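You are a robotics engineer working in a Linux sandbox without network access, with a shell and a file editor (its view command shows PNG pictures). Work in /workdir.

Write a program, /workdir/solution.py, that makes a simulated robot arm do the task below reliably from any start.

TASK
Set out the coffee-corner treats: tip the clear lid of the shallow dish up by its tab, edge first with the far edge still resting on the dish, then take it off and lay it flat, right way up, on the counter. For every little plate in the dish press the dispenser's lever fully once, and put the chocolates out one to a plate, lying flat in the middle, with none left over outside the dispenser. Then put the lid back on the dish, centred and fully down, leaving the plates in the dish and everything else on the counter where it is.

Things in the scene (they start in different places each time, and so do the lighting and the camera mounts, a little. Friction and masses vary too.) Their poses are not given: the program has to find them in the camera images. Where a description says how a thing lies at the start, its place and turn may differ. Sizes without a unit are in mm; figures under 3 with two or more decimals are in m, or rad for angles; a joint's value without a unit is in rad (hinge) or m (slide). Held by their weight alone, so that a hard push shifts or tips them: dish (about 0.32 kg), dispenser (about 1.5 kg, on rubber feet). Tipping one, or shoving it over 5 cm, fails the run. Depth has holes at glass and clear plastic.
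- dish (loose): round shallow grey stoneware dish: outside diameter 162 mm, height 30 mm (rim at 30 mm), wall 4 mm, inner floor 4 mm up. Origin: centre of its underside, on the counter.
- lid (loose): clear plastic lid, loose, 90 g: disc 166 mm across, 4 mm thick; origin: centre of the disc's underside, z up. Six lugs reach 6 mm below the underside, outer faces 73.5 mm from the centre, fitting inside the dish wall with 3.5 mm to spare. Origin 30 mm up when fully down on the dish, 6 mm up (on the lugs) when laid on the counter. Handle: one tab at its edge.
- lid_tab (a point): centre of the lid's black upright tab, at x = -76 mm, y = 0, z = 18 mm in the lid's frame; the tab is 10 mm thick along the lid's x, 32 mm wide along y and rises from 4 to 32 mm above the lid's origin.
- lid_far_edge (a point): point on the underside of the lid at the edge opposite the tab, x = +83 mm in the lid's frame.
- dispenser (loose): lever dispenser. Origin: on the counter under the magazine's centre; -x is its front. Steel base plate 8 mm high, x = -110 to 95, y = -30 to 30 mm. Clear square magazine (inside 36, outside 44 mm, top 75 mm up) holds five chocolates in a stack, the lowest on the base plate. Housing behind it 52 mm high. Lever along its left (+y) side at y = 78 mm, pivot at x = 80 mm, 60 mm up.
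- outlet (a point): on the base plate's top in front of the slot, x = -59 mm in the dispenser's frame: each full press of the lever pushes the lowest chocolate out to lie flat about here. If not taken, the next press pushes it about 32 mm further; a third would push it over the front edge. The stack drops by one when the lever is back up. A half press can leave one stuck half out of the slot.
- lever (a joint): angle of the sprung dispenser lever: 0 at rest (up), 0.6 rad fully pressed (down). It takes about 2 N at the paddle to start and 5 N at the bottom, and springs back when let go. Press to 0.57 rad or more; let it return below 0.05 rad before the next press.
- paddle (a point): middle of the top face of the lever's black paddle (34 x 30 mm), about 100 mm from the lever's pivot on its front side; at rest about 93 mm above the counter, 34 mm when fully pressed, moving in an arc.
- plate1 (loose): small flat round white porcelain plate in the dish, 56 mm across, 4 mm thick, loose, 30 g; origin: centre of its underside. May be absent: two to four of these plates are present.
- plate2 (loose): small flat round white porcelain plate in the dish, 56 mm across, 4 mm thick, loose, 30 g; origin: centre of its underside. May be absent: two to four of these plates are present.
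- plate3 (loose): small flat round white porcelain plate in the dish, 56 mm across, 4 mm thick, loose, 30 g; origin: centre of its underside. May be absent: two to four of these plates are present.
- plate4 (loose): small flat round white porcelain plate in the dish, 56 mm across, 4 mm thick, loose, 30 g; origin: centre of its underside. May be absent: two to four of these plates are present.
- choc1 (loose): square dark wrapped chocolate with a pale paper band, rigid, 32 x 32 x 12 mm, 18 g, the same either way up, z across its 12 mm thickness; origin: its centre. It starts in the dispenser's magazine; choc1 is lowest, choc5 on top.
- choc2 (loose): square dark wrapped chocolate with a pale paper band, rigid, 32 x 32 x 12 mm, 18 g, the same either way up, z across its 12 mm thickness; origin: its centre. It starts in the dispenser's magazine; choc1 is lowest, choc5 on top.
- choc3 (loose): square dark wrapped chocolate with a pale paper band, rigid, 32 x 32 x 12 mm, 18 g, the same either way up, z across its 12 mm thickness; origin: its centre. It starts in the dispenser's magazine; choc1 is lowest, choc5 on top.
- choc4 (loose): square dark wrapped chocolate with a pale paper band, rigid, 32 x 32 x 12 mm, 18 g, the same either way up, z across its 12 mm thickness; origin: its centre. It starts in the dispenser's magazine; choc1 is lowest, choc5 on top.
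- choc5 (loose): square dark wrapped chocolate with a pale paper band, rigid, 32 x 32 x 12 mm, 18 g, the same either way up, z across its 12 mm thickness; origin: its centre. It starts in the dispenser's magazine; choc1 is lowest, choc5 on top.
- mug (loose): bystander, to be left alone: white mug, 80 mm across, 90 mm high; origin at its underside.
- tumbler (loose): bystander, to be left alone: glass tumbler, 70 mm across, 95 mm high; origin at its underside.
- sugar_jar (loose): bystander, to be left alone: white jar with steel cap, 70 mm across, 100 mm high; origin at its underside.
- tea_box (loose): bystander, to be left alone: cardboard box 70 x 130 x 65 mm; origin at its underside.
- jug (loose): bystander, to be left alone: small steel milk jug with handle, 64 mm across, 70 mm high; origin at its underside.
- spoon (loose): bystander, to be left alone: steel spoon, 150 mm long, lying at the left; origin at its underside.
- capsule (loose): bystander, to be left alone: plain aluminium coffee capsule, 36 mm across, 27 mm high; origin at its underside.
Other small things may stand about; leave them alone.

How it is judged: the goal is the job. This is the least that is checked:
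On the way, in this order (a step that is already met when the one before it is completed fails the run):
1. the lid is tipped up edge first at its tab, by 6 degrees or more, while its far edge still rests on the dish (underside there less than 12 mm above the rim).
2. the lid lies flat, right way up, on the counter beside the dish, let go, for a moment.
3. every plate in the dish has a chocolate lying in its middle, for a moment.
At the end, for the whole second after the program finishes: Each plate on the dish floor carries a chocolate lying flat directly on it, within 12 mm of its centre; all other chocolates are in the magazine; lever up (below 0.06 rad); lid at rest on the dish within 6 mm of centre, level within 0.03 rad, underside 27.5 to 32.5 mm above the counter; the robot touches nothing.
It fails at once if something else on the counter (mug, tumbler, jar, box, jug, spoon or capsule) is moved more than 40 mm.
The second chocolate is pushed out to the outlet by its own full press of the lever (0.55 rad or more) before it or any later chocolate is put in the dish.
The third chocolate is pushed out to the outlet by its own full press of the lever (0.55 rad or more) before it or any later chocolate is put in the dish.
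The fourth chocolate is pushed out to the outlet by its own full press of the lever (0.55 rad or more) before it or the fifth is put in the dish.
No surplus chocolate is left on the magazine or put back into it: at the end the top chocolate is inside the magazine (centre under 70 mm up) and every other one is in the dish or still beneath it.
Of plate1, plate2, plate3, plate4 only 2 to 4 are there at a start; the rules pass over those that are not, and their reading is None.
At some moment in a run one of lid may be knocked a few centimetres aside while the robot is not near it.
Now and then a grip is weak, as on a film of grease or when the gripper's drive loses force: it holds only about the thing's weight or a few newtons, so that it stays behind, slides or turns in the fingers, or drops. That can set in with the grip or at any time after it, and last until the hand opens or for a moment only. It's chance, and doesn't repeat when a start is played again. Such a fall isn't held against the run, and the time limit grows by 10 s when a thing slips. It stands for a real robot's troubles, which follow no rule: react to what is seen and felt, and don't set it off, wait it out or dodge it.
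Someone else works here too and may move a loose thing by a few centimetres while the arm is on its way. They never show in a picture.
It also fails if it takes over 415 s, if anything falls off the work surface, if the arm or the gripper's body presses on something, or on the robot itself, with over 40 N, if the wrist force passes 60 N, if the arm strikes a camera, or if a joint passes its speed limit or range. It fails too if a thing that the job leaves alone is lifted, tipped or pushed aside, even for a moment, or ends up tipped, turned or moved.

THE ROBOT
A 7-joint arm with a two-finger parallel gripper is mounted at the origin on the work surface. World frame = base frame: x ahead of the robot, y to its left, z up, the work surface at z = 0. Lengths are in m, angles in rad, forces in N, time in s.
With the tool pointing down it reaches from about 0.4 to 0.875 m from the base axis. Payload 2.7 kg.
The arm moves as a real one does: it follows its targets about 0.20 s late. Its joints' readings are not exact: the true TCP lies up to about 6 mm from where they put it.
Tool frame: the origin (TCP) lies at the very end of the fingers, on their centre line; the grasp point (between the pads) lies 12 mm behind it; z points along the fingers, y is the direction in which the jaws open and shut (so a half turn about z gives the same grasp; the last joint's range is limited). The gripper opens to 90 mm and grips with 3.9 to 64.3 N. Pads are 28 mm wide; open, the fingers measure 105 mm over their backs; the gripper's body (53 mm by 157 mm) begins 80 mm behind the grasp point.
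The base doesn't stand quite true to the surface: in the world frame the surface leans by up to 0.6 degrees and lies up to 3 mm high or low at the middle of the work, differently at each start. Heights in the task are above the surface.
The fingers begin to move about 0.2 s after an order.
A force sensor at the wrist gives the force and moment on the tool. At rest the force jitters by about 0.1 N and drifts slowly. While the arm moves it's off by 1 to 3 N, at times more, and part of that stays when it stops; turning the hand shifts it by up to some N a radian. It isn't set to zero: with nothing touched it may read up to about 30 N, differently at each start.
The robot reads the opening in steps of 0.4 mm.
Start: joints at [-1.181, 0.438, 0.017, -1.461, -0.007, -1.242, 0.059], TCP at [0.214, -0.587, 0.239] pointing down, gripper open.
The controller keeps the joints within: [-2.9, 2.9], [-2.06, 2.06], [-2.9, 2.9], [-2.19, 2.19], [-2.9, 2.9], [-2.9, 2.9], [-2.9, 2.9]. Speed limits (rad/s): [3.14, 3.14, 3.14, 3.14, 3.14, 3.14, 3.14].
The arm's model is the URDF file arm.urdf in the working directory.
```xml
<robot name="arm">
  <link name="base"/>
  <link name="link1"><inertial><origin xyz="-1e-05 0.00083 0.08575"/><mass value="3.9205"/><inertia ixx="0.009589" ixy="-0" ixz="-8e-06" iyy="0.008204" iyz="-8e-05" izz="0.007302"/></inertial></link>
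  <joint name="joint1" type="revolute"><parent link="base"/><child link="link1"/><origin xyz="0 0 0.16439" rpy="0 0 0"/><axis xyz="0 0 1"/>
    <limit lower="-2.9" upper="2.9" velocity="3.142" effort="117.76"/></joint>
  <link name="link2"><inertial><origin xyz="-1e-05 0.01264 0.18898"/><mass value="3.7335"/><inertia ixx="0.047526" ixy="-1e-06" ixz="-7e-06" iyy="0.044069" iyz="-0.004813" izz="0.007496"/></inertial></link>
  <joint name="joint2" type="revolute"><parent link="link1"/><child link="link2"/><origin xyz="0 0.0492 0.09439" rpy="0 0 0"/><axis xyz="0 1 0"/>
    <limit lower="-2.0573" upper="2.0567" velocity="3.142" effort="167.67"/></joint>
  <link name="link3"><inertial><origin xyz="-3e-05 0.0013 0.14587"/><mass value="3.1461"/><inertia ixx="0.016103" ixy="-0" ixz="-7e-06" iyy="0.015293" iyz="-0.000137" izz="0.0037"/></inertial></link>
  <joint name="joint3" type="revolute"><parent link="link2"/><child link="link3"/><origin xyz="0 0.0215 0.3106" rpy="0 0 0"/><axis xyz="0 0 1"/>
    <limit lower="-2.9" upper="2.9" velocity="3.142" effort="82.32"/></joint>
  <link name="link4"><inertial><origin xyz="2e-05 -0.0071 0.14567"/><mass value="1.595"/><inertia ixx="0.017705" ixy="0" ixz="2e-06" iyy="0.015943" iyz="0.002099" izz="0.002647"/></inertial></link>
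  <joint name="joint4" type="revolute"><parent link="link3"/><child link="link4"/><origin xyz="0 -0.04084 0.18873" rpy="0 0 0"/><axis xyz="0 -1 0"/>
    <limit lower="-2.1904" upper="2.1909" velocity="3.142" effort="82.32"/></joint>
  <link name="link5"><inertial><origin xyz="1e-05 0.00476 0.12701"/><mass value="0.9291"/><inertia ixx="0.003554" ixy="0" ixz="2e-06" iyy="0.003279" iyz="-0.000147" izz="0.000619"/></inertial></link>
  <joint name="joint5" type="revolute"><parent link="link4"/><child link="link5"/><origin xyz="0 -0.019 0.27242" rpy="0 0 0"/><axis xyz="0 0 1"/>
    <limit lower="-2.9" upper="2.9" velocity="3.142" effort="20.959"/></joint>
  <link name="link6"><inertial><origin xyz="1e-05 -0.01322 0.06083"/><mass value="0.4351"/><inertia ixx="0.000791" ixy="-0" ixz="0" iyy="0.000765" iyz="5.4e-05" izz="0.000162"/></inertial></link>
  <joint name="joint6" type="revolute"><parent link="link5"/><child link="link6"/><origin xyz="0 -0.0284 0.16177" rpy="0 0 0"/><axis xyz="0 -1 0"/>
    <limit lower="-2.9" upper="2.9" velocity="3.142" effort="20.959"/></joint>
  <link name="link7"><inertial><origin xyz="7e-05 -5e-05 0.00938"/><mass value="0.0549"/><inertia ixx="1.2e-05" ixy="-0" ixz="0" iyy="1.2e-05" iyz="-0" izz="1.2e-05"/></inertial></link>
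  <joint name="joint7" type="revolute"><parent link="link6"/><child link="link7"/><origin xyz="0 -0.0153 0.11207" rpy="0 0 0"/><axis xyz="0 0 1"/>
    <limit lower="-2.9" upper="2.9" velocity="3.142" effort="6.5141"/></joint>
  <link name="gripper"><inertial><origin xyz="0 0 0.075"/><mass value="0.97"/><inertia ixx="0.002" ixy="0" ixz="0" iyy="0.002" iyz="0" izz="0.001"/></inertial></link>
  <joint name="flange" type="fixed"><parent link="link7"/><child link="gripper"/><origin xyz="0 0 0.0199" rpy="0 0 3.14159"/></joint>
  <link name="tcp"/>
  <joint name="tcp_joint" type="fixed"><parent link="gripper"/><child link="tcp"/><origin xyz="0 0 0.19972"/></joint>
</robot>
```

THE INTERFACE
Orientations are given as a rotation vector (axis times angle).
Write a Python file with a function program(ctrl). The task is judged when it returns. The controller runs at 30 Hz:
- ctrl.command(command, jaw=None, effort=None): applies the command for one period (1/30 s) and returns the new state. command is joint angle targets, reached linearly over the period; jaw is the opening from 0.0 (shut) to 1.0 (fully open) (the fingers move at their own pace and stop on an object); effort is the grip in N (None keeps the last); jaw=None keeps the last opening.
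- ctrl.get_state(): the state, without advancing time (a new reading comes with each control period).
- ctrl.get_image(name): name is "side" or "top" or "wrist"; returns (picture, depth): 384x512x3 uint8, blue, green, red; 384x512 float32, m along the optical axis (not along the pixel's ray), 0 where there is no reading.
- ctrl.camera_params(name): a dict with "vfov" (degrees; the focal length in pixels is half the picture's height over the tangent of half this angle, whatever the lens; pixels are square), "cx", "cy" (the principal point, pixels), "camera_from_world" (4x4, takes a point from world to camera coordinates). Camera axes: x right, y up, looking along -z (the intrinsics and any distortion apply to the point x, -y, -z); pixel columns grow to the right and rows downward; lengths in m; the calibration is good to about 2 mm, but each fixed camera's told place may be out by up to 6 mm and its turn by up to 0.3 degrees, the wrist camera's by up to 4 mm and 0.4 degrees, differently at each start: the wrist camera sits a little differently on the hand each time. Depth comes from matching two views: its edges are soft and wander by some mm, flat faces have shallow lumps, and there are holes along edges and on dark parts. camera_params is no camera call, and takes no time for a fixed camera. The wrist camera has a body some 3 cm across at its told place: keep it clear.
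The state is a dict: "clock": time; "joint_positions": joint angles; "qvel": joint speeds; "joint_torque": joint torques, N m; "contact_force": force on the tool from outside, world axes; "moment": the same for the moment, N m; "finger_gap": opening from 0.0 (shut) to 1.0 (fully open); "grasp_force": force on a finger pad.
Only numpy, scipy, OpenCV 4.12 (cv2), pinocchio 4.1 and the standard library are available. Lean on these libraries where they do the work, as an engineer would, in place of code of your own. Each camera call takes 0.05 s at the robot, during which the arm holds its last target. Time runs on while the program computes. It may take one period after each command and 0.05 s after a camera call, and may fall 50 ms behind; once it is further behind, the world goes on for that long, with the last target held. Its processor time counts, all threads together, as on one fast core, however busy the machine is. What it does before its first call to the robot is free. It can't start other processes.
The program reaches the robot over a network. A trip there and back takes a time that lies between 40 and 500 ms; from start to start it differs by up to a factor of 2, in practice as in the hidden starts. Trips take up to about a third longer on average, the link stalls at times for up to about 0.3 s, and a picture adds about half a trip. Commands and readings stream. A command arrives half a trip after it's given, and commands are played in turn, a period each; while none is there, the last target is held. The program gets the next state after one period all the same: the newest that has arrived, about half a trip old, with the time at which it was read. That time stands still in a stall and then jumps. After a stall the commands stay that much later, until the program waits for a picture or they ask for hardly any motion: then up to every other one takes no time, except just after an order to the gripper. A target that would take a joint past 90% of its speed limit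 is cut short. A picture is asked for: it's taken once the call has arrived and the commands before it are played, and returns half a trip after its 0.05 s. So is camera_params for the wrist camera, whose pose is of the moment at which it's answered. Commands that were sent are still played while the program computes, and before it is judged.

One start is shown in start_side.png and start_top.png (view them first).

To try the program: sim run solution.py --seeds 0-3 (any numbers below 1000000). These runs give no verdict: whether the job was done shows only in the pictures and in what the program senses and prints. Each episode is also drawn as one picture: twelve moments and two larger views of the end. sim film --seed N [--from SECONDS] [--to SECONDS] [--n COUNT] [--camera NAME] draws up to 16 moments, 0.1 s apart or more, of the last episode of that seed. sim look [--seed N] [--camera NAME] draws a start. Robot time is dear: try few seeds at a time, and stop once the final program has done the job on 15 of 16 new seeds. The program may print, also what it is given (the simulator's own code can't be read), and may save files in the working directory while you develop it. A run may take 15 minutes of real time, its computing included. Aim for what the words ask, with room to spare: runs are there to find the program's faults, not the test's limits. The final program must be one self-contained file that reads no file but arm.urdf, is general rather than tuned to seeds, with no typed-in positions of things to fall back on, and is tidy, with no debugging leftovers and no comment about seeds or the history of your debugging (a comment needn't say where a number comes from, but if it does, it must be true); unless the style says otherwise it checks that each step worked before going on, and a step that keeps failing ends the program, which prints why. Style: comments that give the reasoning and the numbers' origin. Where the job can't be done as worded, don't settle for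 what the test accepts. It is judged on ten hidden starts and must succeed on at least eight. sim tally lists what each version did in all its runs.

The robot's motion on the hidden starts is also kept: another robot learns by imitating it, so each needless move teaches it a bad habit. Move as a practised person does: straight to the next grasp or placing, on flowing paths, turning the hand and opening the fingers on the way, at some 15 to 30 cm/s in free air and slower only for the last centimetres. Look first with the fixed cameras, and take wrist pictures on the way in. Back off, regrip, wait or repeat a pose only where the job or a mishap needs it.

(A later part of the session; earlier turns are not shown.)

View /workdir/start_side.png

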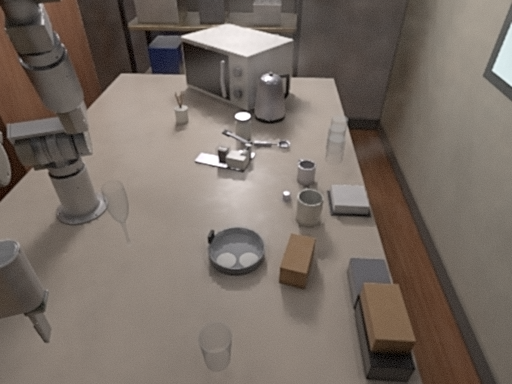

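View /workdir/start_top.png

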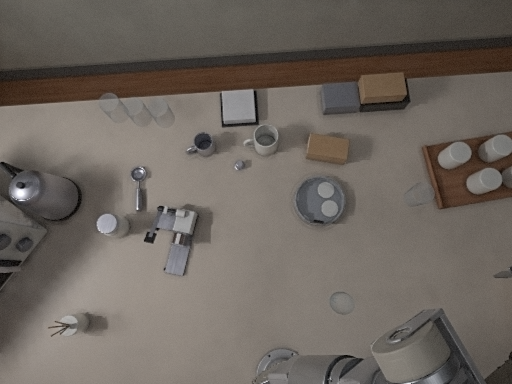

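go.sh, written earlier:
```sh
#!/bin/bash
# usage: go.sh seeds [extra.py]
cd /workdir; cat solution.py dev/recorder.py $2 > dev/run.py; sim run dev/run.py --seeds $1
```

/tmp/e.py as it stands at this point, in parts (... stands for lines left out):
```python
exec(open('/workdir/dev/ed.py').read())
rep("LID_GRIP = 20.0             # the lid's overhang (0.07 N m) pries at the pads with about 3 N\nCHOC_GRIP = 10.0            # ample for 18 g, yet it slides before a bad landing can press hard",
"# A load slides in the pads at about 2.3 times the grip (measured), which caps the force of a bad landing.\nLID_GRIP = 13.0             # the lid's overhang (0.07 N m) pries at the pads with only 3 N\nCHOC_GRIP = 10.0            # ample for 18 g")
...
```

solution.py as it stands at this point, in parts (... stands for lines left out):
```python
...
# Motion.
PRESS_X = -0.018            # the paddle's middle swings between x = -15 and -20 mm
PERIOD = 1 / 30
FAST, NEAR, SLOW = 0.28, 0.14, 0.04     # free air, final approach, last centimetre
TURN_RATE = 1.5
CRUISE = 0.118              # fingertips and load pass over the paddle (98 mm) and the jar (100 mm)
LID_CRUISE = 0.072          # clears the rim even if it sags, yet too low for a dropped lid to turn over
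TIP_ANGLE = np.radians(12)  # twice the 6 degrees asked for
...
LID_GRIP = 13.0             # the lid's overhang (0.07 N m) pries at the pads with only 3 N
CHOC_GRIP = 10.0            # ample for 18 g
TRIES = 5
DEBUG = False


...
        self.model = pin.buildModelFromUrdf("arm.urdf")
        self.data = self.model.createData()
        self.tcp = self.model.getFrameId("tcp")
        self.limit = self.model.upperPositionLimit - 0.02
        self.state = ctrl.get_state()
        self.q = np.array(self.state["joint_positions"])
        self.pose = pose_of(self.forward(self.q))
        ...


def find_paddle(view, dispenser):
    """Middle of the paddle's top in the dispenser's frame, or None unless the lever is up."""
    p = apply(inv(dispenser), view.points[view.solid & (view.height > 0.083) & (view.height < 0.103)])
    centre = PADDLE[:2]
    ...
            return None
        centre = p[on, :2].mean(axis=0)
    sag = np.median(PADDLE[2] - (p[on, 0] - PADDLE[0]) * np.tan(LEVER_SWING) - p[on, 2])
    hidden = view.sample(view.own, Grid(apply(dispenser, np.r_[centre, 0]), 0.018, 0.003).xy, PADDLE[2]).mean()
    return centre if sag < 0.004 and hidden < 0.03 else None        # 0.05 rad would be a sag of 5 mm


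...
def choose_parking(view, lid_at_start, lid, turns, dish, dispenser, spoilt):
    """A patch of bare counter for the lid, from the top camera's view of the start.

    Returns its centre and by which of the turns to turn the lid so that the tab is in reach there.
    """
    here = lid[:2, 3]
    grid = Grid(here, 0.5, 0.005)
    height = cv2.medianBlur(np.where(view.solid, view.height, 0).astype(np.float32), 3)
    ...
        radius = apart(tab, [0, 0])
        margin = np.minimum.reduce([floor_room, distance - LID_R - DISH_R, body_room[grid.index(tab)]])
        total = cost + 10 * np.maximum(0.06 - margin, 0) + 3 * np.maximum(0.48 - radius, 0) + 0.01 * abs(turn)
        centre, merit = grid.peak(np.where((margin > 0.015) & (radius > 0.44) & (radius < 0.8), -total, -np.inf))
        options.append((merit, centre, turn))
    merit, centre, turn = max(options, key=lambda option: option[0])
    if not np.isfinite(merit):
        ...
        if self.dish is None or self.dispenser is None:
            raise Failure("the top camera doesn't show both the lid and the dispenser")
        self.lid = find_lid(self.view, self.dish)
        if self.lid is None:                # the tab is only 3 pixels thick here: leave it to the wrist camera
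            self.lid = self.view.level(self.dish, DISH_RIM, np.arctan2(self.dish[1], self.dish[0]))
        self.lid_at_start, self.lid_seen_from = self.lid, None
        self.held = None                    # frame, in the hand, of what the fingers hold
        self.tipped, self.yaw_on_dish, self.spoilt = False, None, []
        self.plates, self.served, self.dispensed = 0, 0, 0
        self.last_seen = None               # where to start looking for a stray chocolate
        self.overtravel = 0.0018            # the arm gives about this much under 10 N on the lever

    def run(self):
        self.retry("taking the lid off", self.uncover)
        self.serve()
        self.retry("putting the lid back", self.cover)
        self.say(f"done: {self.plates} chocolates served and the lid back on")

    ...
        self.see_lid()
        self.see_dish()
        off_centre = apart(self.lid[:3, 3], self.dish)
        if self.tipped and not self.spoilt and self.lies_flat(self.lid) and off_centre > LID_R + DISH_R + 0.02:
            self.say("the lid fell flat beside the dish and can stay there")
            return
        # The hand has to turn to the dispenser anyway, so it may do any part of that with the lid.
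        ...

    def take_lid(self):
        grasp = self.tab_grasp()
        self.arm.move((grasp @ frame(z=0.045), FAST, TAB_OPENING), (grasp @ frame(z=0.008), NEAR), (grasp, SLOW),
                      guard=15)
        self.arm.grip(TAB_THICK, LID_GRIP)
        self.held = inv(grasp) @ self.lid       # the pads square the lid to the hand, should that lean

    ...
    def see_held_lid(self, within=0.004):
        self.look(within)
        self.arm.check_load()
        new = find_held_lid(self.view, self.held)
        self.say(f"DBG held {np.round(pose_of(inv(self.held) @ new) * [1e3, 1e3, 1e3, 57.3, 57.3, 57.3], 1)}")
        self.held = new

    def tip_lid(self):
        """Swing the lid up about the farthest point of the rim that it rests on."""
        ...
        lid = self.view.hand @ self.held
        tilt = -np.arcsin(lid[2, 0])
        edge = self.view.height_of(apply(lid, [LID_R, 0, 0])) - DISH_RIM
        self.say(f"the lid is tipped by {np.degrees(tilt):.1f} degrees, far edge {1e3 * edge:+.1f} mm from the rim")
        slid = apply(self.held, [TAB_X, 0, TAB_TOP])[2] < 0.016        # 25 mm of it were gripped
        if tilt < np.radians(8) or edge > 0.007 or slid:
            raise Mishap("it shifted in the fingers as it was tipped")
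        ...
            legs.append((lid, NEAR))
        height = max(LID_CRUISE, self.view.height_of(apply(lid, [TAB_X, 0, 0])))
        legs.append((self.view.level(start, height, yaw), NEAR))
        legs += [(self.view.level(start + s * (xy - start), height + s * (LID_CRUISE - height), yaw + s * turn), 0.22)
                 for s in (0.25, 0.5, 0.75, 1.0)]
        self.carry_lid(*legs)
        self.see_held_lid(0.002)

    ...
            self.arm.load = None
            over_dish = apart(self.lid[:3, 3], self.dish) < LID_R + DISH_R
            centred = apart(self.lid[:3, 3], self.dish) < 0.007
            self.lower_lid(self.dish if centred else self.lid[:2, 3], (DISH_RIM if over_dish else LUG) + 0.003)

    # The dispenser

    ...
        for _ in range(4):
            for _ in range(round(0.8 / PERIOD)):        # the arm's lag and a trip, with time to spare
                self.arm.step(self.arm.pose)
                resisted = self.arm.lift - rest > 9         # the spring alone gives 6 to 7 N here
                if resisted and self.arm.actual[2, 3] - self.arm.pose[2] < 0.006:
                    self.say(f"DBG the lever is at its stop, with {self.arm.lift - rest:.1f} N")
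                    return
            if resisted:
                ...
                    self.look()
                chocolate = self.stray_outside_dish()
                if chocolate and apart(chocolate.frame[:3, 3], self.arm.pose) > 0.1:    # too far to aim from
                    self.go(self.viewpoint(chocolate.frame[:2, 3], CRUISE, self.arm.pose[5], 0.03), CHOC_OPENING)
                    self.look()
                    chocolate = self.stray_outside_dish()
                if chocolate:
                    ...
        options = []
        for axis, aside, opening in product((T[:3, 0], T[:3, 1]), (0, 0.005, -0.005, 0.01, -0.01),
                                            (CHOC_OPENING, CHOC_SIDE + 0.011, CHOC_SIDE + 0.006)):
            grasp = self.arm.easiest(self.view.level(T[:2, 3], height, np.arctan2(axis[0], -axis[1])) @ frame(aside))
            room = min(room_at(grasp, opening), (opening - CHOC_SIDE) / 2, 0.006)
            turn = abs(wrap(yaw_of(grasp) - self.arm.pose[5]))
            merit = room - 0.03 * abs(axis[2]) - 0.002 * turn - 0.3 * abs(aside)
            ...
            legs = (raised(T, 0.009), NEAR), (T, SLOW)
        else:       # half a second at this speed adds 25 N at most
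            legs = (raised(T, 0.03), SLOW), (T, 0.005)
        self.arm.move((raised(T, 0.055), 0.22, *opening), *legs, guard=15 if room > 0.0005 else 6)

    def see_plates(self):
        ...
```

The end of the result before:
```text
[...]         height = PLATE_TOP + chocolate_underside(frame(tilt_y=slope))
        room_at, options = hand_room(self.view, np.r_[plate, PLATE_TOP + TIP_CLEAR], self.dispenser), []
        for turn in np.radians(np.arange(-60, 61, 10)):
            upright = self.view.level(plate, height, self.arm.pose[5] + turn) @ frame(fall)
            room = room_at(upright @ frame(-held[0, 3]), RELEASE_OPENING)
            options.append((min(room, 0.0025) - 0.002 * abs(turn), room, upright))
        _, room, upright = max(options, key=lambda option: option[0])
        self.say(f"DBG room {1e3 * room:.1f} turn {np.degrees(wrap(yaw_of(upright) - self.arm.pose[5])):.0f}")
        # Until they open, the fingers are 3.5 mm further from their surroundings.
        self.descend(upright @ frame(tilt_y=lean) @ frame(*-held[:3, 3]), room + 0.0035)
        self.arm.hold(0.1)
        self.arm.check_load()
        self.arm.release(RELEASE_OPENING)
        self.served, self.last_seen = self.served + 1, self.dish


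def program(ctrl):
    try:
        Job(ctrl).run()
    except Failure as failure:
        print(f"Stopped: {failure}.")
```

```bash
cd /workdir && cat dev/ed.py dev/go.sh && cp solution.py dev/solution_debug.py && python3 - <<'E'
import re
s=open('solution.py').read()
s=s.replace('''        new = find_held_lid(self.view, self.held)
        self.say(f"DBG held {np.round(pose_of(inv(self.held) @ new) * [1e3, 1e3, 1e3, 57.3, 57.3, 57.3], 1)}")
        self.held = new
''','''        self.held = find_held_lid(self.view, self.held)
''')
s=s.replace('''self.say(f"DBG the lever is at its stop''','''self.say(f"the lever is at its stop''')
s='\n'.join(l for l in s.split('\n') if 'DBG' not in l and l!='DEBUG = False')
open('solution.py','w').write(s)
E
grep -n "DBG\|DEBUG" solution.py; awk 'length>110 {print FILENAME": "FNR": "length}' solution.py; wc -l solution.py; python3 -m pyflakes solution.py 2>&1 | head
```

```bash
cd /workdir && sim tally; cat dev/fault.py dev/recorder.py
```

```text
s=open('/workdir/solution.py').read()
def rep(a,b):
    global s
    assert s.count(a)>=1,a
    s=s.replace(a,b)
def between(a,b,new):
    global s
    i=s.index(a);j=s.index(b,i);s=s[:i]+new+s[j:]
def save(): open('/workdir/solution.py','w').write(s)
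#!/bin/bash
# usage: go.sh seeds [extra.py]
cd /workdir; cat solution.py dev/recorder.py $2 > dev/run.py; sim run dev/run.py --seeds $1
solution.py: 717: 111
solution.py: 790: 113
solution.py: 812: 111
solution.py: 874: 111
solution.py: 948: 113
solution.py: 981: 116
solution.py: 996: 118
solution.py: 1015: 111
solution.py: 1071: 112
solution.py: 1124: 113
solution.py: 1146: 117
1219 solution.py
```

```text
version 1, dev/grab.py: 1 runs, on seeds 0; peak wrist force 0 N, highest fall 0 mm, largest shift of a thing to be left alone 0 mm
version 2, dev/grab.py: 11 runs, on seeds 1-11; peak wrist force 0 N, highest fall 0 mm, largest shift of a thing to be left alone 0 mm
version 3, dev/explore.py: 1 runs, on seeds 0; peak wrist force 21 N, highest fall 0 mm, largest shift of a thing to be left alone 0 mm
version 4, dev/run.py: 1 runs, on seeds 0; peak wrist force 9 N, highest fall 1 mm, largest shift of a thing to be left alone 1 mm
version 5, dev/run.py: 4 runs, on seeds 1-4; peak wrist force 32 N, highest fall 1 mm, largest shift of a thing to be left alone 0 mm
version 6, dev/run.py: 4 runs, on seeds 1,4-6; peak wrist force 44 N, highest fall 2 mm, largest shift of a thing to be left alone 0 mm
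version 7, dev/run.py: 2 runs, on seeds 6-7; peak wrist force 19 N, highest fall 83 mm, largest shift of a thing to be left alone 0 mm
version 8, dev/run.py: 1 runs, on seeds 8; peak wrist force 16 N, highest fall 8 mm, largest shift of a thing to be left alone 0 mm
version 9, dev/run.py: 1 runs, on seeds 5; peak wrist force 12 N, highest fall 14 mm, largest shift of a thing to be left alone 0 mm
version 10, dev/run.py: 1 runs, on seeds 9; peak wrist force 27 N, highest fall 0 mm, largest shift of a thing to be left alone 0 mm
The program as it stands hasn't run.

# ---- development fault injection: let go of the load for a moment at chosen places
_FAULTS = list(FAULTS)
_jinit = Job.__init__
def _ji(self, ctrl):
    _jinit(self, ctrl); Arm.job = self; self.ngrip = 0
Job.__init__ = _ji
_grip = Arm.grip
def _g(self, width, effort):
    _grip(self, width, effort); self.job.ngrip += 1; self.origin = self.pose.copy()
Arm.grip = _g
_step2 = Arm.step
def _st2(self, pose):
    if _FAULTS and self.load:
        kind, cond = _FAULTS[0]
        if (kind == "lid") == (self.load < 0.02) and cond(self, self.job):
            _FAULTS.pop(0); self.drop = 9; print("INJECT", kind, np.round(self.pose[:3], 3), self.state["clock"])
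    if getattr(self, "drop", 0):
        self.drop -= 1; keep, load = self.opening, self.load
        self.opening = (load or 0) + 0.0012; _step2(self, pose); self.opening = keep
    else:
        _step2(self, pose)
Arm.step = _st2

# ---- development recorder (not part of the solution)
import pickle as _pk, time as _time, traceback as _tb
_program = program
np.set_printoptions(suppress=True, linewidth=170)
_LOG = dict(views=[], steps=[], effort=[])
_vinit = View.__init__
def _vi(self, camera, picture, depth, T, hand=None, free_gap=0.0):
    _LOG["views"].append(dict(name=camera.name, picture=picture, depth=depth, T=T.copy(), hand=hand, free_gap=free_gap, mount=camera.mount.copy(), K=camera.K, i=len(_LOG["steps"]), clock=camera.ctrl.get_state()["clock"]))
    _vinit(self, camera, picture, depth, T, hand, free_gap)
View.__init__ = _vi
_step = Arm.step
def _st(self, pose):
    _step(self, pose)
    _LOG["steps"].append((np.array(pose), self.opening, self.state)); _LOG['effort'].append(self.effort if self.load else 0)
Arm.step = _st
_me = WristCamera.mount_error
def _m(self, depth):
    e = _me(self, depth); _LOG["calib"] = (depth, self.mount.copy()); print("mount error", np.round(1e3*e, 2)); return e
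WristCamera.mount_error = _m
def program(ctrl):
    try:
        _program(ctrl)
    except Exception:
        print(_tb.format_exc())
    key = "%d" % abs(_LOG["views"][0]["T"][0, 3] * 1e6)
    _pk.dump(_LOG, open(f"data/run_{key}.pkl", "wb")); print("log", key)
    weak = [(round(s["clock"], 1), round(s["grasp_force"], 1), round(s["finger_gap"] * 90, 1)) for (p, o, s), e in zip(_LOG["steps"], _LOG["effort"]) if e and s["grasp_force"] < 0.8 * e]
    if weak: print("weak readings", weak[::max(1, len(weak) // 12)])
```

```bash
cd /workdir && python3 - <<'E'
exec(open('/workdir/dev/ed.py').read())
rep('''    hidden = view.sample(view.own, Grid(apply(dispenser, np.r_[centre, 0]), 0.018, 0.003).xy, PADDLE[2]).mean()
''','''    patch = Grid(apply(dispenser, np.r_[centre, 0]), 0.018, 0.003).xy
    hidden = view.sample(view.own, patch, PADDLE[2]).mean()         # a hidden part would bias the middle
''')
rep('''"""Middle of the paddle's top in the dispenser's frame, or None unless the lever is up."""''',
    '''"""The paddle's middle (x, y) in the dispenser's frame; None unless it shows whole and is up."""''')
rep('''        centre, merit = grid.peak(np.where((margin > 0.015) & (radius > 0.44) & (radius < 0.8), -total, -np.inf))
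''','''        possible = (margin > 0.015) & (radius > 0.44) & (radius < 0.8)
        centre, merit = grid.peak(np.where(possible, -total, -np.inf))
''')
rep('''    Returns its centre and by which of the turns to turn the lid so that the tab is in reach there.
''','''    Returns its centre and by which of the turns to turn the lid so that the tab is in reach there.
    Places in `spoilt`, where the lid wouldn't lie flat, are passed over.
''')
rep('''        if self.lid is None:                # the tab is only 3 pixels thick here: leave it to the wrist camera
''','''        if self.lid is None:                # the tab is 3 pixels thick here: leave it to the wrist camera
''')
rep('''        self.tipped, self.yaw_on_dish, self.spoilt = False, None, []
''','''        self.tipped, self.yaw_on_dish = False, None
        self.spoilt = []                    # places where the lid wouldn't lie flat
''')
rep('''        self.overtravel = 0.0018            # the arm gives about this much under 10 N on the lever
''','''        self.overtravel = 0.0018            # aiming this far past the lever's stop gives about 10 N
''')
rep('''        if self.tipped and not self.spoilt and self.lies_flat(self.lid) and off_centre > LID_R + DISH_R + 0.02:
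''','''        beside = off_centre > LID_R + DISH_R + 0.02
        if self.tipped and beside and self.lies_flat(self.lid) and not self.spoilt:
''')
rep('''        self.arm.move((grasp @ frame(z=0.045), FAST, TAB_OPENING), (grasp @ frame(z=0.008), NEAR), (grasp, SLOW),
                      guard=15)
''','''        self.arm.move((grasp @ frame(z=0.045), FAST, TAB_OPENING), (grasp @ frame(z=0.008), NEAR),
                      (grasp, SLOW), guard=15)
''')
rep('''        self.say(f"the lid is tipped by {np.degrees(tilt):.1f} degrees, far edge {1e3 * edge:+.1f} mm from the rim")
''','''        self.say(f"the lid is tipped by {np.degrees(tilt):.1f} degrees, "
                 f"its far edge {1e3 * edge:+.1f} mm from the rim's height")
''')
rep('''        legs += [(self.view.level(start + s * (xy - start), height + s * (LID_CRUISE - height), yaw + s * turn), 0.22)
                 for s in (0.25, 0.5, 0.75, 1.0)]
''','''        for s in (0.25, 0.5, 0.75, 1.0):
            T = self.view.level(start + s * (xy - start), height + s * (LID_CRUISE - height), yaw + s * turn)
            legs.append((T, LADEN))
''')
rep('''FAST, NEAR, SLOW = 0.28, 0.14, 0.04     # free air, final approach, last centimetre
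TURN_RATE = 1.5
''','''FAST, BRISK = 0.28, 0.22    # in free air; with the lid, or lining up above a goal
NEAR, SLOW = 0.14, 0.04     # the final approach; its last centimetre
TURN_RATE = 1.5             # under half the joints' speed limit
''')
rep('LADEN','BRISK')
rep('(raised(T, 0.055), 0.22, *opening)','(raised(T, 0.055), BRISK, *opening)')
rep('''            self.lower_lid(self.dish if centred else self.lid[:2, 3], (DISH_RIM if over_dish else LUG) + 0.003)
''','''            height = (DISH_RIM if over_dish else LUG) + 0.003       # in case it has slid in the pads
            self.lower_lid(self.dish if centred else self.lid[:2, 3], height)
''')
rep('''                resisted = self.arm.lift - rest > 9         # the spring alone gives 6 to 7 N here
''','''                resisted = self.arm.lift - rest > 9         # the spring alone reads 6 to 7 N here
''')
rep('''                    self.go(self.viewpoint(chocolate.frame[:2, 3], CRUISE, self.arm.pose[5], 0.03), CHOC_OPENING)
''','''                    xy = chocolate.frame[:2, 3]
                    self.go(self.viewpoint(xy, CRUISE, self.arm.pose[5], 0.03), CHOC_OPENING)
''')
rep('''            grasp = self.arm.easiest(self.view.level(T[:2, 3], height, np.arctan2(axis[0], -axis[1])) @ frame(aside))
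''','''            yaw = np.arctan2(axis[0], -axis[1])
            grasp = self.arm.easiest(self.view.level(T[:2, 3], height, yaw) @ frame(aside))
''')
rep('''        self.limit = self.model.upperPositionLimit - 0.02
''','''        self.limit = self.model.upperPositionLimit - 0.02       # the ranges are symmetric
''')
save()
E
awk 'length>110 {print FILENAME": "FNR": "length}' solution.py; python3 -c "import ast;ast.parse(open('solution.py').read())"
cat > dev/moved.py <<'E'

# ---- development test: things are not where the program last saw them
def _shift(job, what, d, yaw=0.0):
    d = np.array(d); print("SHIFT belief", what, d)
    if what == "dish": job.dish = job.dish + d
    if what == "disp": job.dispenser = frame(*d) @ job.dispenser @ frame(yaw=yaw)
def _run(self):
    rng = np.random.default_rng(int(abs(self.overview.T[0, 3] * 1e6)))
    def vec(r):
        a = rng.uniform(0, 2 * np.pi); return r * np.array([np.cos(a), np.sin(a)])
    # put the lid 40 mm off centre on the dish, as a knock would, and forget about it
    old = self.lid
    self.see_lid(); self.see_dish(); self.take_lid(); v = vec(0.04); print("lid moved by", v @ self.lid[:2, :2])
    self.bring_lid(self.dish + v, 0.1); self.lower_lid(self.dish + v, DISH_RIM + 0.006)
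    self.arm.hold(0.3); self.arm.move((raised(self.arm.target, 0.12), FAST))
    self.lid, self.lid_seen_from = old, None
    self.retry("taking the lid off", self.uncover)
    _d, _p = self.dispense, self.place
    def d():
        _shift(self, "disp", vec(0.04), rng.uniform(-0.2, 0.2)); return _d()
    def p():
        _shift(self, "dish", vec(0.04)); return _p()
    self.dispense, self.place = d, p
    self.serve()
    _shift(self, "dish", vec(0.04))
    self.retry("putting the lid back", self.cover)
    self.say("done")
Job.run = _run
E
dev/go.sh 10-12 dev/moved.py
```

```text
solution.py: 1080: 112
seed 10: ran (68.03 s, 1.21 s of it while the program computed)
  peaks (forces smoothed over 0.04 s; joint_speed as a share of its limit): {'wrist_N': 18.08, 'joint_speed': 0.62}
  printed:
    mount error [-2.37  2.95 -0.33]
    lid moved by [-0.01807163  0.03568488]
      17.8 s  the lid is tipped by 14.6 degrees, its far edge -0.5 mm from the rim's height
      22.9 s  the lid lies on the counter
    SHIFT belief disp [ 0.03542559 -0.01857491]
      25.5 s  serving a chocolate: the paddle doesn't show whole and up
    SHIFT belief disp [ 0.02864778 -0.02791603]
      28.7 s  the lever is at its stop, with 9.2 N
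    SHIFT belief dish [-0.00750438 -0.03928975]
    SHIFT belief disp [0.00303387 0.03988478]
      43.1 s  the lever is at its stop, with 12.8 N
    SHIFT belief dish [-0.02296381  0.03275154]
    SHIFT belief dish [-0.03949833  0.00631519]
      66.4 s  the lid is 1.3 mm off centre and 29.8 mm up
      66.4 s  done
    log 346453
seed 11: ran (70.03 s, 1.26 s of it while the program computed)
  peaks (forces smoothed over 0.04 s; joint_speed as a share of its limit): {'wrist_N': 16.11, 'joint_speed': 0.43}; upsets: ['lid knocked at 32.2 s']
  printed:
    mount error [-3.4  -1.07 -0.32]
    lid moved by [ 0.03134054 -0.02484928]
      17.1 s  the lid is tipped by 11.5 degrees, its far edge -7.7 mm from the rim's height
      21.8 s  the lid lies on the counter
    SHIFT belief disp [-0.01272131  0.03792319]
      27.0 s  the lever is at its stop, with 11.6 N
    SHIFT belief dish [-0.03682028 -0.01562905]
    SHIFT belief disp [0.03957397 0.00582243]
      38.7 s  serving a chocolate: the paddle doesn't show whole and up
    SHIFT belief disp [-0.01655183  0.03641479]
      42.0 s  the lever is at its stop, with 9.6 N
    SHIFT belief dish [ 0.0264771  -0.02998272]
    SHIFT belief dish [ 0.03696753 -0.0152775 ]
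      58.0 s  putting the lid back: it slipped out of the fingers
      68.6 s  the lid is 0.6 mm off centre and 29.7 mm up
      68.6 s  done
    log 303391
    weak readings [(56.5, 6.7, 9.9), (56.6, 5.4, 9.9), (56.7, 5.4, 9.9), (56.8, 5.4, 9.9), (56.9, 5.4, 9.9), (57.0, 5.4, 9.9), (57.1, 5.4, 9.9), (57.2, 0.0, 2.7), (57.3, 0.0, 0.4), (57.4, 0.0, 0.4), (57.5, 0.0, 0.4), (57.6, 0.0, 0.4), (57.7, 0.0, 0.4), (57.8, 0.0, 0.4), (57.9, 0.0, 0.4)]
seed 12: ran (92.11 s, 1.6 s of it while the program computed)
  peaks (forces smoothed over 0.04 s; joint_speed as a share of its limit): {'wrist_N': 15.85, 'joint_speed': 0.44}; upsets: ['lid knocked at 22.7 s']
  printed:
    mount error [1.04 0.53 3.66]
    lid moved by [-0.0004172   0.03999718]
      15.9 s  the lid is tipped by 9.6 degrees, its far edge +2.6 mm from the rim's height
      20.8 s  the lid lies on the counter
    SHIFT belief disp [ 0.03713137 -0.01487485]
      23.6 s  serving a chocolate: the paddle doesn't show whole and up
    SHIFT belief disp [-0.01378329 -0.03755025]
      27.0 s  the lever is at its stop, with 9.6 N
    SHIFT belief dish [-0.03742575  0.01411783]
    SHIFT belief disp [-0.03994221  0.00214931]
      41.6 s  the lever is at its stop, with 9.1 N
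    SHIFT belief dish [-0.03851976 -0.01078092]
    SHIFT belief disp [0.02642608 0.03002769]
      55.6 s  the lever is at its stop, with 11.5 N
    SHIFT belief dish [-0.02238921 -0.03314699]
    SHIFT belief disp [-0.02670391  0.02978089]
      69.6 s  the lever is at its stop, with 10.7 N
    SHIFT belief dish [0.00963075 0.0388233 ]
    SHIFT belief dish [0.02345878 0.03239885]
      90.6 s  the lid is 0.8 mm off centre and 29.8 mm up
      90.6 s  done
    log 311715
seed 10 drawn, picture: /workdir/pics/film_30_10.png
seed 11 drawn, picture: /workdir/pics/film_30_11.png
seed 12 drawn, picture: /workdir/pics/film_30_12.png
3 run
```

View /workdir/pics/film_30_11.png

```bash
cd /workdir && cat dev/trace.py; python3 dev/trace.py 303391 54 60 4; python3 dev/trace.py 346453 13.5 18.5 4
```

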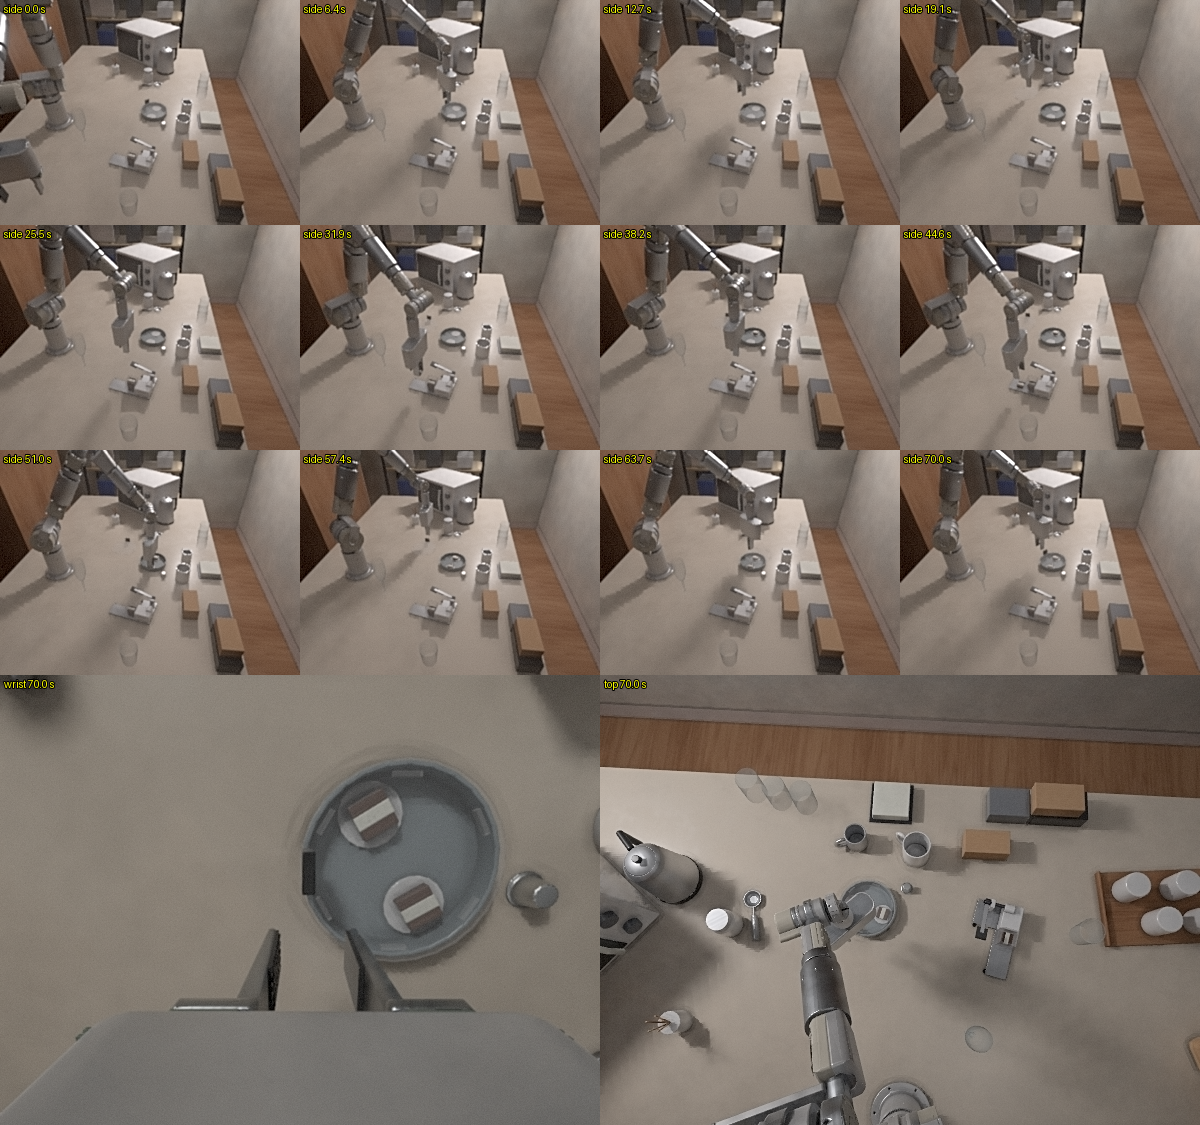

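```text
import sys; sys.path.insert(0,'/workdir/dev')
from off import *
L=load(sys.argv[1]);a,b=float(sys.argv[2]),float(sys.argv[3]);k=int(sys.argv[4]) if len(sys.argv)>4 else 2
f0=None
for p,o,s in L['steps'][::k]:
    if a<=s['clock']<=b:
        f0=s['contact_force'] if f0 is None else f0
        m=pose_of(fk(s['joint_positions'])@Arm.UPRIGHT);sc=np.array([1e3]*3+[57.3]*3)
        print('%.2f'%s['clock'],np.round(p*sc,1),np.round((m-p)*sc,1),np.round(s['contact_force']-f0,1),'%.0f %.1f %.1f'%(o*1e3,s['finger_gap']*90,s['grasp_force']))
54.12 [326.9 319.3  93.6  -0.8  -0.1 -10. ] [ 2.1 -1.4  4.   0.2 -0.2  0. ] [0. 0. 0.] 40 40.1 0.0
54.56 [327.3 319.7  93.   -0.8  -0.1 -10. ] [-0.2 -0.5  0.7  0.   0.  -0.1] [ 0.2  0.3 -0.1] 40 40.1 0.0
54.69 [331.4 324.5  85.4  -0.8  -0.1  -9.9] [-4.5 -5.2  8.2  0.   0.  -0.2] [0.3 0.2 0.1] 40 40.1 0.0
54.83 [341.1 335.5  66.1  -0.7  -0.2  -9.5] [-14.1 -16.1  27.2  -0.    0.1  -0.5] [0.1 0.1 0.2] 40 40.1 0.0
54.96 [348.5 343.9  43.5  -0.7  -0.2  -9.3] [-21.2 -23.8  45.5  -0.1   0.2  -0.8] [ 0.2 -0.   0.6] 40 40.1 0.0
55.09 [350.1 345.6  25.5  -0.7  -0.2  -9.2] [-17.9 -19.2  51.4  -0.1   0.3  -0.7] [-0.2 -0.1  0.3] 40 40.1 0.0
55.22 [350.2 345.4  14.   -0.7  -0.2  -9.2] [-10.3  -9.7  45.6  -0.    0.3  -0.6] [ 0.5  1.  -0.2] 40 40.1 0.0
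55.36 [350.2 345.4   8.8  -0.7  -0.2  -9.2] [-5.  -4.  29.5 -0.1  0.3 -0.4] [-0.5  0.8 -0.7] 40 40.1 0.0
55.49 [350.2 345.3   7.   -0.7  -0.2  -9.2] [-2.1 -1.3 16.2 -0.1  0.2 -0.2] [-0.4  0.5 -0.4] 40 40.1 0.0
55.62 [350.2 345.3   6.8  -0.7  -0.2  -9.2] [ 0.1  0.8  7.8  0.   0.  -0. ] [ 0.5  0.4 -0.2] 40 40.1 0.0
55.76 [350.2 345.3   6.8  -0.7  -0.2  -9.2] [ 1.3  2.   3.7  0.2 -0.1  0. ] [0.4 0.6 0.1] 0 40.1 0.0
55.89 [350.2 345.3   6.8  -0.7  -0.2  -9.2] [ 1.5  2.1  2.   0.2 -0.1  0.1] [ 0.3  0.3 -0.1] 0 40.1 0.0
56.02 [350.2 345.3   6.8  -0.7  -0.2  -9.2] [ 0.6  1.   0.9  0.1 -0.1  0.1] [ 0.1  0.3 -0.1] 0 39.3 0.0
56.16 [350.2 345.3   6.8  -0.7  -0.2  -9.2] [ 0.2  0.6  0.4  0.1 -0.   0. ] [ 0.2  0.2 -0.1] 0 26.0 0.0
56.29 [350.2 345.3   6.8  -0.7  -0.2  -9.2] [ 0.1  0.4  0.2  0.  -0.   0. ] [ 1.   1.7 -1. ] 0 9.9 1.3
56.42 [350.2 345.3   7.2  -0.7  -0.2  -9.2] [ 0.   0.4 -0.2  0.  -0.   0. ] [0.2 0.4 0.5] 0 9.9 13.0
56.56 [350.2 345.3  12.   -0.7  -0.2  -9.2] [ 0.   0.4 -5.1  0.  -0.   0. ] [0.2 0.4 0. ] 0 9.9 5.5
56.69 [350.2 345.3  24.9  -0.7  -0.2  -9.2] [  0.    0.4 -18.    0.   -0.    0. ] [ 0.2  0.3 -0. ] 0 9.9 5.4
56.83 [350.2 345.3  42.3  -0.7  -0.2  -9.2] [ -0.    0.3 -35.3   0.   -0.    0. ] [ 0.7  0.9 -0.4] 0 9.9 5.4
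56.96 [351.2 344.4  59.1  -0.7  -0.2  -8.9] [ -3.6  -2.  -47.2  -0.4   0.3  -0.3] [ 0.5  0.6 -0.9] 0 9.9 5.4
57.09 [358.5 337.6  70.1  -0.7  -0.2  -6.6] [-11.1   4.  -43.6  -0.5   0.3  -2.5] [ 0.  -0.4 -0.2] 0 9.9 5.4
57.23 [374.3 323.   73.5  -0.7  -0.2  -1.7] [-24.3  21.  -28.2  -0.2  -0.   -7.1] [ 0.6 -0.5 -0. ] 0 1.1 0.0
57.36 [391.3 307.   73.9  -0.7  -0.2   3.6] [-37.9  35.8 -13.1  -0.   -0.1 -11.1] [ 0.   0.1 -0.1] 0 0.4 0.0
57.49 [400.9 297.7  74.1  -0.7  -0.2   6.6] [-37.5  36.3  -4.3   0.   -0.1 -10.9] [0.  0.8 0.2] 0 0.4 0.0
57.62 [402.9 295.7  74.1  -0.7  -0.2   7.2] [-24.7  24.4  -0.9  -0.   -0.1  -7.1] [0.4 1.  0.1] 0 0.4 0.0
57.76 [402.9 295.6  74.1  -0.7  -0.2   7.2] [-11.3  11.8   1.    0.   -0.2  -3.2] [ 0.8  0.5 -0. ] 0 0.4 0.0
57.89 [402.9 295.6  74.1  -0.7  -0.2   7.2] [-3.8  4.7  2.1  0.1 -0.2 -1.1] [ 0.5  0.5 -0.2] 0 0.4 0.0
58.02 [402.9 295.6  74.3  -0.7  -0.2   7.2] [-0.9  2.   2.3  0.1 -0.3 -0.2] [ 0.6  0.7 -0.2] 0 0.4 0.0
58.16 [402.2 295.5  78.7  -0.7  -0.2   7.2] [ 0.7  1.4 -1.9  0.2 -0.2 -0. ] [ 0.4  0.8 -0.2] 0 0.4 0.0
58.29 [393.8 294.5  88.3  -0.7  -0.2   7.2] [  9.4   2.  -12.    0.1  -0.2   0. ] [ 0.5  0.9 -0.2] 0 0.4 0.0
58.42 [376.4 292.3  94.4  -0.7  -0.2   7.2] [ 26.1   3.4 -18.2  -0.   -0.    0. ] [0.6 0.8 0.1] 40 0.4 0.0
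58.56 [365.  290.8  95.   -0.7  -0.2   7.2] [ 35.6   3.4 -15.4  -0.2   0.2  -0.1] [ 1.  -0.2 -0.9] 40 0.4 0.0
58.69 [363.3 290.6  95.   -0.7  -0.2   7.2] [28.5  3.5 -6.   0.1 -0.1 -0.3] [1.2 0.2 0.6] 40 1.5 0.0
58.83 [363.3 290.6  95.   -0.7  -0.2   7.2] [12.5  1.1 -1.4  0.  -0.  -0.1] [ 0.2  0.4 -0.2] 40 14.5 0.0
58.96 [363.3 290.6  95.   -0.7  -0.2   7.2] [ 3.2 -0.2 -0.  -0.1  0.1 -0. ] [ 0.3  1.  -0.3] 40 30.5 0.0
59.40 [363.1 291.2  94.6  -0.7  -0.2   7. ] [ 0.1 -0.8  0.4 -0.   0.   0.2] [ 0.5  0.6 -0. ] 40 40.1 0.0
59.53 [361.2 298.2  88.7  -0.7  -0.2   4.7] [ 2.  -7.8  6.3 -0.   0.1  2.5] [ 0.5  0.6 -0.1] 40 40.1 0.0
59.66 [356.3 316.5  73.1  -0.7  -0.3  -1.4] [  7.  -25.7  21.8  -0.    0.1   8.5] [0.5 0.4 0. ] 40 40.1 0.0
59.80 [351.4 334.6  53.   -0.7  -0.3  -7.5] [ 11.4 -40.2  41.7   0.2  -0.1  13.3] [0.8 0.  1.1] 40 40.1 0.0
59.93 [349.5 341.5  34.   -0.7  -0.4  -9.8] [  9.1 -37.3  52.1   0.2  -0.1  11.9] [ 1.  -0.5  0.9] 40 40.1 0.0
13.78 [420.2 137.  101.9  -0.    0.6  68.1] [-0.3 -1.6  0.4  0.1 -0.1 -0.2] [0. 0. 0.] 40 40.1 0.0
13.91 [422.2 149.5  99.3  -0.4   1.   69.2] [ -2.2 -14.2   3.    0.4  -0.5  -1.3] [ 0.1 -0.   0.1] 40 40.1 0.0
14.05 [426.1 174.6  93.1  -1.2   1.9  71.4] [ -6.2 -39.3   9.1   1.2  -1.4  -3.5] [-0. -0. -0.] 40 40.1 0.0
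14.18 [428.8 194.4  81.8  -1.8   2.7  73.2] [ -9.6 -58.7  18.8   1.7  -2.   -5.2] [ 0.2 -0.9  0.3] 40 40.1 0.0
14.32 [429.  199.7  66.2  -1.9   2.9  73.7] [ -8.7 -52.4  31.1   1.6  -1.7  -4.9] [-0.2 -0.2  0.3] 40 40.1 0.0
14.44 [428.4 199.5  53.1  -2.    2.9  73.7] [ -3.1 -31.6  40.    1.1  -1.1  -3. ] [0.  0.3 0.2] 40 40.1 0.0
14.57 [428.1 199.3  46.6  -2.    2.9  73.7] [  0.  -12.1  36.7   0.5  -0.5  -1.2] [ 0.7  0.7 -0.1] 40 40.1 0.0
14.71 [428.  199.2  44.2  -2.    2.9  73.7] [-0.7 -3.6 25.2  0.   0.1 -0.3] [-0.5  0.4 -0.7] 40 40.1 0.0
14.85 [427.9 199.2  43.7  -2.    2.9  73.7] [ 2.5  0.7 14.   0.1 -0.1 -0.1] [ 0.1  0.2 -0.7] 40 40.1 0.0
14.97 [427.9 199.2  43.7  -2.    2.9  73.7] [ 2.5  1.1  6.9  0.1 -0.1 -0. ] [ 0.3 -0.1 -0.4] 0 40.1 0.0
15.11 [427.9 199.2  43.7  -2.    2.9  73.7] [ 1.1  0.3  2.6  0.  -0.1 -0. ] [ 0.3 -0.  -0.3] 0 40.1 0.0
15.25 [427.9 199.2  43.7  -2.    2.9  73.7] [ 0.6  0.1  1.   0.  -0.  -0. ] [-0.1  0.1 -0.2] 0 40.1 0.0
15.37 [427.9 199.2  43.7  -2.    2.9  73.7] [ 0.4  0.1  0.5  0.  -0.  -0. ] [ 0.1 -0.1 -0.1] 0 37.4 0.0
15.52 [427.9 199.2  43.7  -2.    2.9  73.7] [ 0.2  0.1  0.3  0.  -0.  -0. ] [ 0.1 -0.1 -0.2] 0 21.0 0.0
15.65 [427.9 199.2  43.7  -2.    2.9  73.7] [ 0.2  0.1  0.2  0.  -0.  -0. ] [ 0.3 -0.   0.4] 0 9.9 13.0
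15.78 [428.  199.2  44.   -1.9   3.   73.7] [ 0.1  0.1 -0.1 -0.  -0.1 -0. ] [ 0.1 -0.   0.4] 0 9.9 13.0
15.91 [428.2 199.2  45.8  -1.7   3.6  73.7] [-0.1  0.  -1.9 -0.2 -0.8  0. ] [ 0.2 -0.2  0.5] 0 9.9 13.0
16.05 [428.7 199.3  49.7  -1.3   5.   73.7] [-0.6 -0.  -5.8 -0.6 -2.2  0. ] [ 0.1 -0.2  0.5] 0 9.9 13.0
16.18 [429.4 199.3  54.4  -0.8   6.7  73.7] [ -1.3  -0.1 -10.7  -1.1  -3.8   0.2] [-0.1 -0.4  1.9] 0 9.9 13.0
16.32 [430.2 199.3  59.2  -0.3   8.4  73.6] [ -4.8  -0.2 -14.8  -1.6  -4.7   0.6] [ 0.1 -0.1  1.3] 0 10.3 13.1
16.45 [431.1 199.2  63.9   0.2  10.1  73.6] [ -5.    0.4 -15.7  -1.7  -5.1   0.4] [-0.5  0.1  1.3] 0 9.9 13.1
16.57 [432.2 199.2  68.6   0.7  11.8  73.5] [ -4.    0.4 -15.8  -1.7  -5.5   0.3] [-0.   0.1  0.7] 0 9.9 13.0
16.71 [433.4 199.   73.    1.2  13.4  73.5] [ -3.8   0.3 -15.6  -1.7  -5.5   0.2] [-0.4  0.4  1. ] 0 9.9 13.0
16.85 [434.2 198.9  75.8   1.5  14.5  73.5] [ -3.6   0.2 -13.5  -1.5  -4.7   0.2] [-0.5  0.3  1. ] 0 9.9 13.0
16.98 [434.4 198.9  76.7   1.6  14.8  73.5] [ -2.8   0.2 -10.   -1.1  -3.4   0.2] [-0.4 -0.2  0.5] 0 9.9 13.0
17.11 [434.4 198.9  76.7   1.6  14.8  73.5] [-1.6  0.1 -5.7 -0.7 -1.9  0.1] [-0.4  0.2  0.6] 0 9.9 13.0
17.24 [434.4 198.9  76.7   1.6  14.8  73.5] [-0.5  0.  -2.4 -0.3 -0.8  0. ] [-0.5 -0.1  0.9] 0 9.9 13.0
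17.78 [434.4 198.9  76.7   1.6  14.8  73.5] [-0.  0. -0. -0.  0.  0.] [ 0.2 -0.2 -0.1] 0 9.9 13.0
17.92 [434.1 198.9  77.    1.5  13.8  73.5] [ 0.3 -0.  -0.3  0.1  1.   0. ] [ 0.2 -0.3 -0.1] 0 9.9 13.0
18.05 [432.9 198.5  78.2   1.    9.2  73.5] [ 1.5  0.4 -1.5  0.6  5.5  0. ] [ 0.2 -0.2 -0. ] 0 9.9 13.0
18.19 [432.4 191.6  79.8   0.4   3.3  73.5] [ 1.9  7.3 -3.1  1.2 11.5  0. ] [ 0.1 -0.3  0. ] 0 9.9 13.0
18.32 [435.1 172.7  80.5   0.1   0.7  73.5] [ 1.1 26.5 -5.4  1.6 13.1 -0.5] [ 0.1 -0.1 -1.7] 0 9.9 13.0
18.46 [439.6 147.2  80.5   0.1   0.5  73.5] [-4.6 49.3 -5.7  1.   9.4 -0.6] [-0.6  0.1 -1.2] 0 9.9 13.0
```

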